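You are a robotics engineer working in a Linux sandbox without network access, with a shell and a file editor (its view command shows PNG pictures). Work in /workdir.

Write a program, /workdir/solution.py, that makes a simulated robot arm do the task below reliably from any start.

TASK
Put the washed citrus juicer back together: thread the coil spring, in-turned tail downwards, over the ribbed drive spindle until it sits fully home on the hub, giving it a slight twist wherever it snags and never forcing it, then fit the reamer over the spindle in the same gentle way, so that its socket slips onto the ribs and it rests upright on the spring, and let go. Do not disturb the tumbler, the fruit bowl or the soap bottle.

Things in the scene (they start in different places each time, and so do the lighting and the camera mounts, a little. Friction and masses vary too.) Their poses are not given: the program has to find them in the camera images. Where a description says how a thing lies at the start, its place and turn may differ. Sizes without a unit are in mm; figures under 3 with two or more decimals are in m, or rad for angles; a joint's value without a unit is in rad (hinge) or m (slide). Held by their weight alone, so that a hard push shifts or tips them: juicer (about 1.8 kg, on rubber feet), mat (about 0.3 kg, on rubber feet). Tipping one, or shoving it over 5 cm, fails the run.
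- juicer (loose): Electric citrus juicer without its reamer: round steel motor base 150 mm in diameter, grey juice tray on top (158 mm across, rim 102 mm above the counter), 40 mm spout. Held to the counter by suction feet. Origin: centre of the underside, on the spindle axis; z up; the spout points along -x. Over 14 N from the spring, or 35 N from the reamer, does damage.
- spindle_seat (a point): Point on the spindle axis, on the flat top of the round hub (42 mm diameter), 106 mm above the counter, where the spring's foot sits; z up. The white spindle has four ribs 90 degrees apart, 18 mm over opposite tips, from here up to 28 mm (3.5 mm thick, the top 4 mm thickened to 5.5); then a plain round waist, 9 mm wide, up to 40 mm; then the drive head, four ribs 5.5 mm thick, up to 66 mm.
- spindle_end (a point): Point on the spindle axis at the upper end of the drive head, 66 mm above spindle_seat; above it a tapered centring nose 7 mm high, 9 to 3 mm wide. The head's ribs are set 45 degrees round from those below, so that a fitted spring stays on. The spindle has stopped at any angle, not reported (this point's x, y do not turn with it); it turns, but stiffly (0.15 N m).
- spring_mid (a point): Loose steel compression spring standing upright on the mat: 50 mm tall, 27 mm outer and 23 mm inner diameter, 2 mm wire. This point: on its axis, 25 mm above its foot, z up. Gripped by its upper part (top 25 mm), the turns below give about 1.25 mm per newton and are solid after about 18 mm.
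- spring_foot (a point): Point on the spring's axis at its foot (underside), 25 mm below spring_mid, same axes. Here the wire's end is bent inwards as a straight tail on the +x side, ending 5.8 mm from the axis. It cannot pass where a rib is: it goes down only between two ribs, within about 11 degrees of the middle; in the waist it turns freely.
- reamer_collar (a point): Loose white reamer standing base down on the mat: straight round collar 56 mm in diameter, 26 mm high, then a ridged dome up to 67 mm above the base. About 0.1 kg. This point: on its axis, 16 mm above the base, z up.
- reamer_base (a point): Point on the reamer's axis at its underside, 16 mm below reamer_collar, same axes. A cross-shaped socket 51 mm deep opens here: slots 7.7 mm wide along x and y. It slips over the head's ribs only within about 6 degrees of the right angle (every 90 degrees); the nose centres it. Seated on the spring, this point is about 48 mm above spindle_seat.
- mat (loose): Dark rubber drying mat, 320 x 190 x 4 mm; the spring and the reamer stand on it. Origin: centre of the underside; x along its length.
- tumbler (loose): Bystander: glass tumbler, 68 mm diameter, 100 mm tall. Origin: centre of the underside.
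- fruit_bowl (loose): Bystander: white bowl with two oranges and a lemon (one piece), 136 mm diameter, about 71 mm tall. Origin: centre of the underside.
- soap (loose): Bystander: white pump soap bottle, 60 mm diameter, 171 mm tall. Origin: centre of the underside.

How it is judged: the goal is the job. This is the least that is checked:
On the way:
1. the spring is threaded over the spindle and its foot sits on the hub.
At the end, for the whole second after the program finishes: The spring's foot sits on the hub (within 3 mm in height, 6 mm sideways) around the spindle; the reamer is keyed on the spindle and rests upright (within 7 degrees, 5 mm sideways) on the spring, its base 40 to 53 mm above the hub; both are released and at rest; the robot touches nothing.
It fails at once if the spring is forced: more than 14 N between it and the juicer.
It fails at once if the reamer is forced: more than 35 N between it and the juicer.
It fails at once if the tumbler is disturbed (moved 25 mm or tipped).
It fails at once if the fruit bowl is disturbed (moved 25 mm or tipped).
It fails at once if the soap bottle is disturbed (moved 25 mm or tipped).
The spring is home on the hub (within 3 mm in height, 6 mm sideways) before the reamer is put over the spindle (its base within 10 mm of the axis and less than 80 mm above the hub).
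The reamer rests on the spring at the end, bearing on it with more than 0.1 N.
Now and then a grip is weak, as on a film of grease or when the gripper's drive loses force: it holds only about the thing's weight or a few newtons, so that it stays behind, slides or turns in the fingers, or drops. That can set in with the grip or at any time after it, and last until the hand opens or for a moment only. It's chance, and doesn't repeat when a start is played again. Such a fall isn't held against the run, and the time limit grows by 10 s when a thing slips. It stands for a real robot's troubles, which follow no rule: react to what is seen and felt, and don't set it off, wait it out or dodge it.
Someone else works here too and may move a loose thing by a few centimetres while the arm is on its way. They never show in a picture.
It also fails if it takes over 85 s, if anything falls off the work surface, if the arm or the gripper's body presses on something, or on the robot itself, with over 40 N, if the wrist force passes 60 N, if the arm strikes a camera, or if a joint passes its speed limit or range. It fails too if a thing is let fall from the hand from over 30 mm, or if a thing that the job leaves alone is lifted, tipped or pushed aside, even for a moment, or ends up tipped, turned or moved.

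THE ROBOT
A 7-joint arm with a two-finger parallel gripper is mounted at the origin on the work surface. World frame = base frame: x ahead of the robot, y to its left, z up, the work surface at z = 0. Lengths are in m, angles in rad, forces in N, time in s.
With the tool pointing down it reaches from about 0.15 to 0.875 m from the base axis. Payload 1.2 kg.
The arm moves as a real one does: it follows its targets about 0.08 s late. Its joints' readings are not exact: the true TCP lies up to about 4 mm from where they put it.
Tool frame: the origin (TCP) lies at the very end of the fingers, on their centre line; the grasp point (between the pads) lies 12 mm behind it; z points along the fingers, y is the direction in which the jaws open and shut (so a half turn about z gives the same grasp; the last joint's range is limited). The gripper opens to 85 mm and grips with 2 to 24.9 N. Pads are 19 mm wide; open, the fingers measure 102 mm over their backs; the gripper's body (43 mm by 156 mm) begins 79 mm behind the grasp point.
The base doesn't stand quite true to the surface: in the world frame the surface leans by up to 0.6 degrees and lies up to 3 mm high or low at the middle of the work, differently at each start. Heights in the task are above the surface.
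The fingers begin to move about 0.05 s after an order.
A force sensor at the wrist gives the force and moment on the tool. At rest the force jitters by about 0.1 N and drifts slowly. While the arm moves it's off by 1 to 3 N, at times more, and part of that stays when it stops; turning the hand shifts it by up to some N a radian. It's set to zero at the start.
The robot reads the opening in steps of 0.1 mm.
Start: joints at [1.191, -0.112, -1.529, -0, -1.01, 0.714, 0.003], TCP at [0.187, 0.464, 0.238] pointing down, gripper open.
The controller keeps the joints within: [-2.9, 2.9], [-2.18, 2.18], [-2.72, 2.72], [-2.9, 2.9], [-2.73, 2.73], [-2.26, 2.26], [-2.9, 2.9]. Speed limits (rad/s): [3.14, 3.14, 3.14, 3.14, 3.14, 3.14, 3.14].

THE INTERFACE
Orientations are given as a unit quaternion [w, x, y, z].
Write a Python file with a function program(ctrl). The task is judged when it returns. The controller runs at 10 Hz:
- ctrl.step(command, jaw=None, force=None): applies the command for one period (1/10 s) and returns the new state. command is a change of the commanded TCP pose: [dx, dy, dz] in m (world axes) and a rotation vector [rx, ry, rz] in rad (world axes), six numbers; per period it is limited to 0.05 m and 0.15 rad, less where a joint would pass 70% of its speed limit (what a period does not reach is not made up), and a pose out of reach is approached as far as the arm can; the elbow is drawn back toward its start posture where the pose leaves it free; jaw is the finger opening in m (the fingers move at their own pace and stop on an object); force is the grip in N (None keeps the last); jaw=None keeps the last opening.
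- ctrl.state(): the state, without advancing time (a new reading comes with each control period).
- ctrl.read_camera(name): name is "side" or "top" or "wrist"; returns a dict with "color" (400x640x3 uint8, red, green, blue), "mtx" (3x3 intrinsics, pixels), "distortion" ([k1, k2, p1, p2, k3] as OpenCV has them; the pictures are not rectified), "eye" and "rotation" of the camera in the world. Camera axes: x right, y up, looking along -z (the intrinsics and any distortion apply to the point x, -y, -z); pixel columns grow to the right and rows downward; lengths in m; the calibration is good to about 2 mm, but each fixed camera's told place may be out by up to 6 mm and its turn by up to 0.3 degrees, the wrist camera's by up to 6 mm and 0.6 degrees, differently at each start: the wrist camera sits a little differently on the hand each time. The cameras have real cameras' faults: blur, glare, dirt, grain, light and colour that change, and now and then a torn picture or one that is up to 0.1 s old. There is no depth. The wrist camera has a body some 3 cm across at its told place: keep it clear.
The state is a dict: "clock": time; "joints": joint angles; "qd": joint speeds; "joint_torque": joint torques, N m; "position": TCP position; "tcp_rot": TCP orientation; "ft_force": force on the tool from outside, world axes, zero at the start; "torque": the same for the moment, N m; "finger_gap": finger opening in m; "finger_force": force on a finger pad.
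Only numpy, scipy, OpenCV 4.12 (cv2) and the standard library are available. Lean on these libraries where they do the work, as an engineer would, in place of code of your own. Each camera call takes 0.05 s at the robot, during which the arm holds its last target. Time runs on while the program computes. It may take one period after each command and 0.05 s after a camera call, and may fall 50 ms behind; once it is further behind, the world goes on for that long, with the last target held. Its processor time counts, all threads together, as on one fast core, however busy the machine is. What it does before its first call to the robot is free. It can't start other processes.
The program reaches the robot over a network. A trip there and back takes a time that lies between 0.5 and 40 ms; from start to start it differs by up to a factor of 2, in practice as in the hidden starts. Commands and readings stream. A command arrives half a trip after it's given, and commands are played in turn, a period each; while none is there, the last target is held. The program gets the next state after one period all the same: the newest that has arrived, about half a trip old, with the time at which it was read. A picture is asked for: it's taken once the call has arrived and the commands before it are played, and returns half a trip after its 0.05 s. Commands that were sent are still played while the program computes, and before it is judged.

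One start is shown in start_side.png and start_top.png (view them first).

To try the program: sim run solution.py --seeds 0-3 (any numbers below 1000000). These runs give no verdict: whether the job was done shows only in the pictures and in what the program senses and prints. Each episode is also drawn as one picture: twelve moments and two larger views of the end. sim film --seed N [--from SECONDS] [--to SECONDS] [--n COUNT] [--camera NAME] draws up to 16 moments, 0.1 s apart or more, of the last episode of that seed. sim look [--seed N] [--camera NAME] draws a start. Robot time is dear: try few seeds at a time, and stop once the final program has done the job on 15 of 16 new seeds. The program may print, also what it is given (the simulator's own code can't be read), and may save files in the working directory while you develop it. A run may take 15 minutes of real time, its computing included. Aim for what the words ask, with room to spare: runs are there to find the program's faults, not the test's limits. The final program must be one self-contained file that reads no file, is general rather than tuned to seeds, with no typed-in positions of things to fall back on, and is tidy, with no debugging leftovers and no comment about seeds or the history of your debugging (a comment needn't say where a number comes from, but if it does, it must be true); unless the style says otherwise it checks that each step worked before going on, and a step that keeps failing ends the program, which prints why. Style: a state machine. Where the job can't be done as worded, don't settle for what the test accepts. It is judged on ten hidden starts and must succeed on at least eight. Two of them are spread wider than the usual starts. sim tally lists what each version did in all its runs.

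```bash
cd /workdir; ls -la; sim --help; nproc; python3 -c "import cv2,scipy,numpy;print(cv2.__version__,scipy.__version__,numpy.__version__)"
```

View /workdir/start_side.png

View /workdir/start_top.png

```text
total 564
drwxr-xr-x  3 agent agent   4096 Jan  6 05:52 .
drwxr-xr-x 23 root  root    4096 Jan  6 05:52 ..
drwxr-xr-x  2 agent agent   4096 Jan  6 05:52 pics
-rw-r--r--  1 agent agent 344642 Jan  1  1970 start_side.png
-rw-r--r--  1 agent agent 213108 Jan  1  1970 start_top.png
usage: sim [-h] {run,look,film,tally} ...

positional arguments:
  {run,look,film,tally}

options:
  -h, --help            show this help message and exit
4
4.12.0 1.16.1 2.3.5
```

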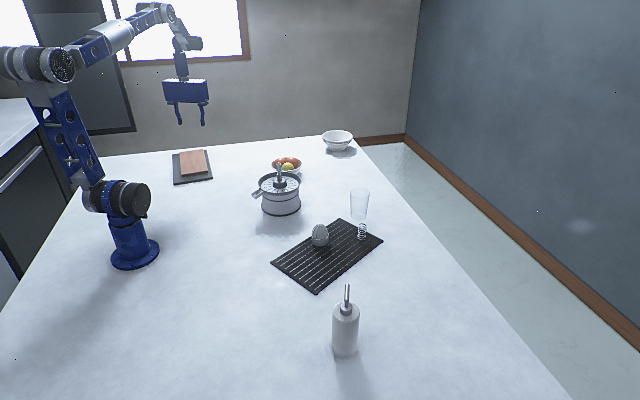

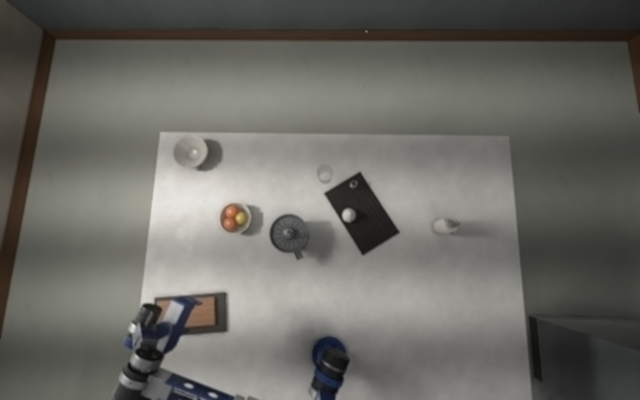

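```bash
cd /workdir; for c in run look film tally; do sim $c --help; done; ls pics; sim look --seed 1 --camera wrist; sim look --seed 2; sim tally
```

```text
usage: sim run [-h] [--seeds SEEDS] [--film] program

positional arguments:
  program

options:
  -h, --help     show this help message and exit
  --seeds SEEDS
  --film
usage: sim look [-h] [--seed SEED] [--camera CAMERA]

options:
  -h, --help       show this help message and exit
  --seed SEED
  --camera CAMERA
usage: sim film [-h] [--seed SEED] [--from START] [--to STOP] [--n N]
                [--camera CAMERA]

options:
  -h, --help       show this help message and exit
  --seed SEED
  --from START
  --to STOP
  --n N
  --camera CAMERA
usage: sim tally [-h] [program]

positional arguments:
  program

options:
  -h, --help  show this help message and exit
picture: /workdir/pics/look_1.png
picture: /workdir/pics/look_2.png
no runs yet
```

View /workdir/pics/look_1.png

View /workdir/pics/look_2.png

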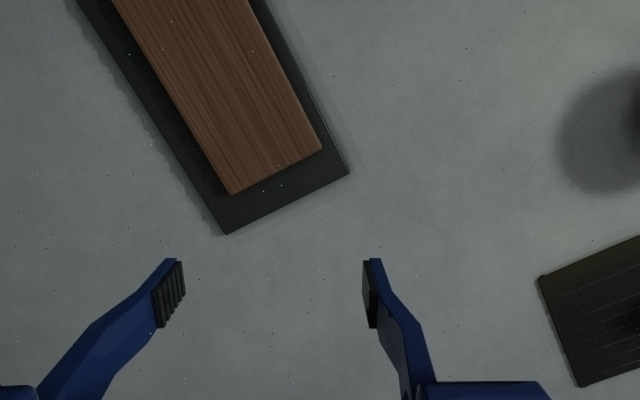

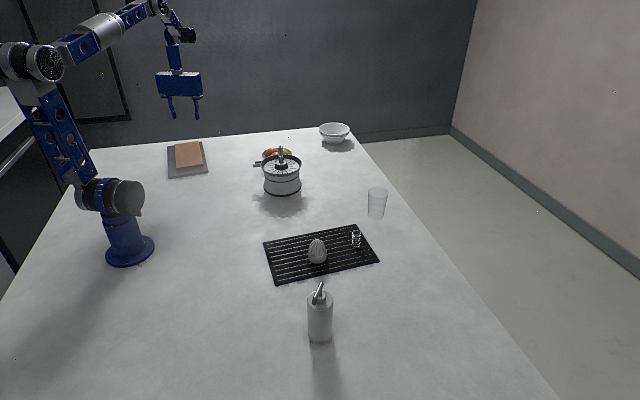

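```bash
cd /workdir; mkdir -p d; cat > probe0.py <<'E'
import numpy as np, pickle, time, os
def program(ctrl):
    s=ctrl.state(); print(s)
    out={'s':s}
    for n in ('side','top','wrist'):
        c=ctrl.read_camera(n); out[n]=c
        print(n,{k:np.round(v,4).tolist() for k,v in c.items() if k!='color'})
    k=len([f for f in os.listdir('d') if f.startswith('p0_')])
    pickle.dump(out,open('d/p0_%d.pkl'%int(time.time()*1000),'wb'))
E
time sim run probe0.py --seeds 0-1; ls d; for s in 3 4 5 6 7 8 9 10 11 12 13 14; do sim look --seed $s --camera top; done
```

```text
seed 0: ran (1.49 s)
  peaks (forces smoothed over 0.04 s; joint_speed as a share of its limit): {'wrist_N': 0.03, 'joint_speed': 0.0}
  printed:
    {'clock': 0.0, 'joints': array([ 1.19363362, -0.10791073, -1.52945225,  0.00290075, -1.01570752,
            0.71123496,  0.00351809]), 'qd': array([-0.00181568, -0.00082266, -0.000149  ,  0.00011896, -0.00195626,
            0.00405163, -0.0001193 ]), 'joint_torque': array([-2.93092253e-02, -1.28772477e+01,  1.80295531e+01, -2.94129619e-01,
            1.27524957e+00,  2.20791485e-02,  6.61194030e-03]), 'position': array([0.18391529, 0.46337224, 0.23617332]), 'tcp_rot': array([-3.65432518e-03, -5.60735366e-01,  8.27986667e-01, -7.57245065e-04]), 'ft_force': array([0., 0., 0.]), 'torque': array([-0.00202214, -0.001308  , -0.00304162]), 'finger_force': 0.0, 'finger_gap': 0.08466}
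    side {'mtx': [[366.73, 0.0, 320.78], [0.0, 366.79, 191.74], [0.0, 0.0, 1.0]], 'distortion': [-0.0328, 0.0366, -0.0002, 0.0, -0.0126], 'eye': [0.3594, -0.9746, 0.7338], 'rotation': [0.864, 0.4896, -0.0606, -0.1008]}
    top {'mtx': [[291.4111, 0.0, 320.6222], [0.0, 291.2333, 203.5889], [0.0, 0.0, 1.0]], 'distortion': [0.0, 0.0, 0.0, 0.0, 0.0], 'eye': [0.407, 0.0116, 1.2501], 'rotation': [-0.7019, -0.0608, 0.0586, 0.7073]}
    wrist {'mtx': [[357.3556, 0.0, 319.5], [0.0, 359.7667, 199.5], [0.0, 0.0, 1.0]], 'distortion': [-0.0654, 0.06, 0.0, 0.0, 0.0], 'eye': [0.233, 0.5342, 0.3867], 'rotation': [0.9699, -0.1533, 0.0312, -0.1866]}
seed 1: ran (1.47 s)
  peaks (forces smoothed over 0.04 s; joint_speed as a share of its limit): {'wrist_N': 0.1, 'joint_speed': 0.0}
  printed:
    {'clock': 0.0, 'joints': array([ 1.19410547, -0.1078923 , -1.52946378,  0.00305459, -1.01575918,
            0.71188459,  0.00332296]), 'qd': array([-0.00013962, -0.00021839,  0.00246929,  0.00760799,  0.00064848,
            0.00107438,  0.00102592]), 'joint_torque': array([-1.16317916e-01, -1.27258155e+01,  1.80581287e+01, -3.40331035e-01,
            1.30695482e+00,  5.94579028e-03,  6.48377059e-03]), 'position': array([0.18355697, 0.46327784, 0.23615468]), 'tcp_rot': array([-0.00399905, -0.56102076,  0.82779158, -0.00090107]), 'ft_force': array([0., 0., 0.]), 'torque': array([ 0.0030015 , -0.0068673 ,  0.00203176]), 'finger_force': 0.0, 'finger_gap': 0.08466}
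    side {'mtx': [[366.73, 0.0, 320.78], [0.0, 366.79, 191.74], [0.0, 0.0, 1.0]], 'distortion': [-0.0328, 0.0366, -0.0002, 0.0, -0.0126], 'eye': [0.365, -0.9558, 0.7534], 'rotation': [0.867, 0.4818, -0.0476, -0.1185]}
    top {'mtx': [[291.4111, 0.0, 320.6222], [0.0, 291.2333, 203.5889], [0.0, 0.0, 1.0]], 'distortion': [0.0, 0.0, 0.0, 0.0, 0.0], 'eye': [0.3998, 0.0299, 1.27], 'rotation': [-0.6974, -0.0605, 0.0592, 0.7117]}
    wrist {'mtx': [[357.3556, 0.0, 319.5], [0.0, 359.7667, 199.5], [0.0, 0.0, 1.0]], 'distortion': [-0.0654, 0.06, 0.0, 0.0, 0.0], 'eye': [0.2326, 0.5343, 0.3866], 'rotation': [0.9699, -0.1536, 0.0313, -0.1862]}
2 run
p0_1799214791749.pkl
p0_1799214792831.pkl
picture: /workdir/pics/look_3.png
picture: /workdir/pics/look_4.png
picture: /workdir/pics/look_5.png
picture: /workdir/pics/look_6.png
picture: /workdir/pics/look_7.png
picture: /workdir/pics/look_8.png
picture: /workdir/pics/look_9.png
picture: /workdir/pics/look_10.png
picture: /workdir/pics/look_11.png
picture: /workdir/pics/look_12.png
picture: /workdir/pics/look_13.png
picture: /workdir/pics/look_14.png

real	0m6.981s
user	0m0.032s
sys	0m0.008s
```

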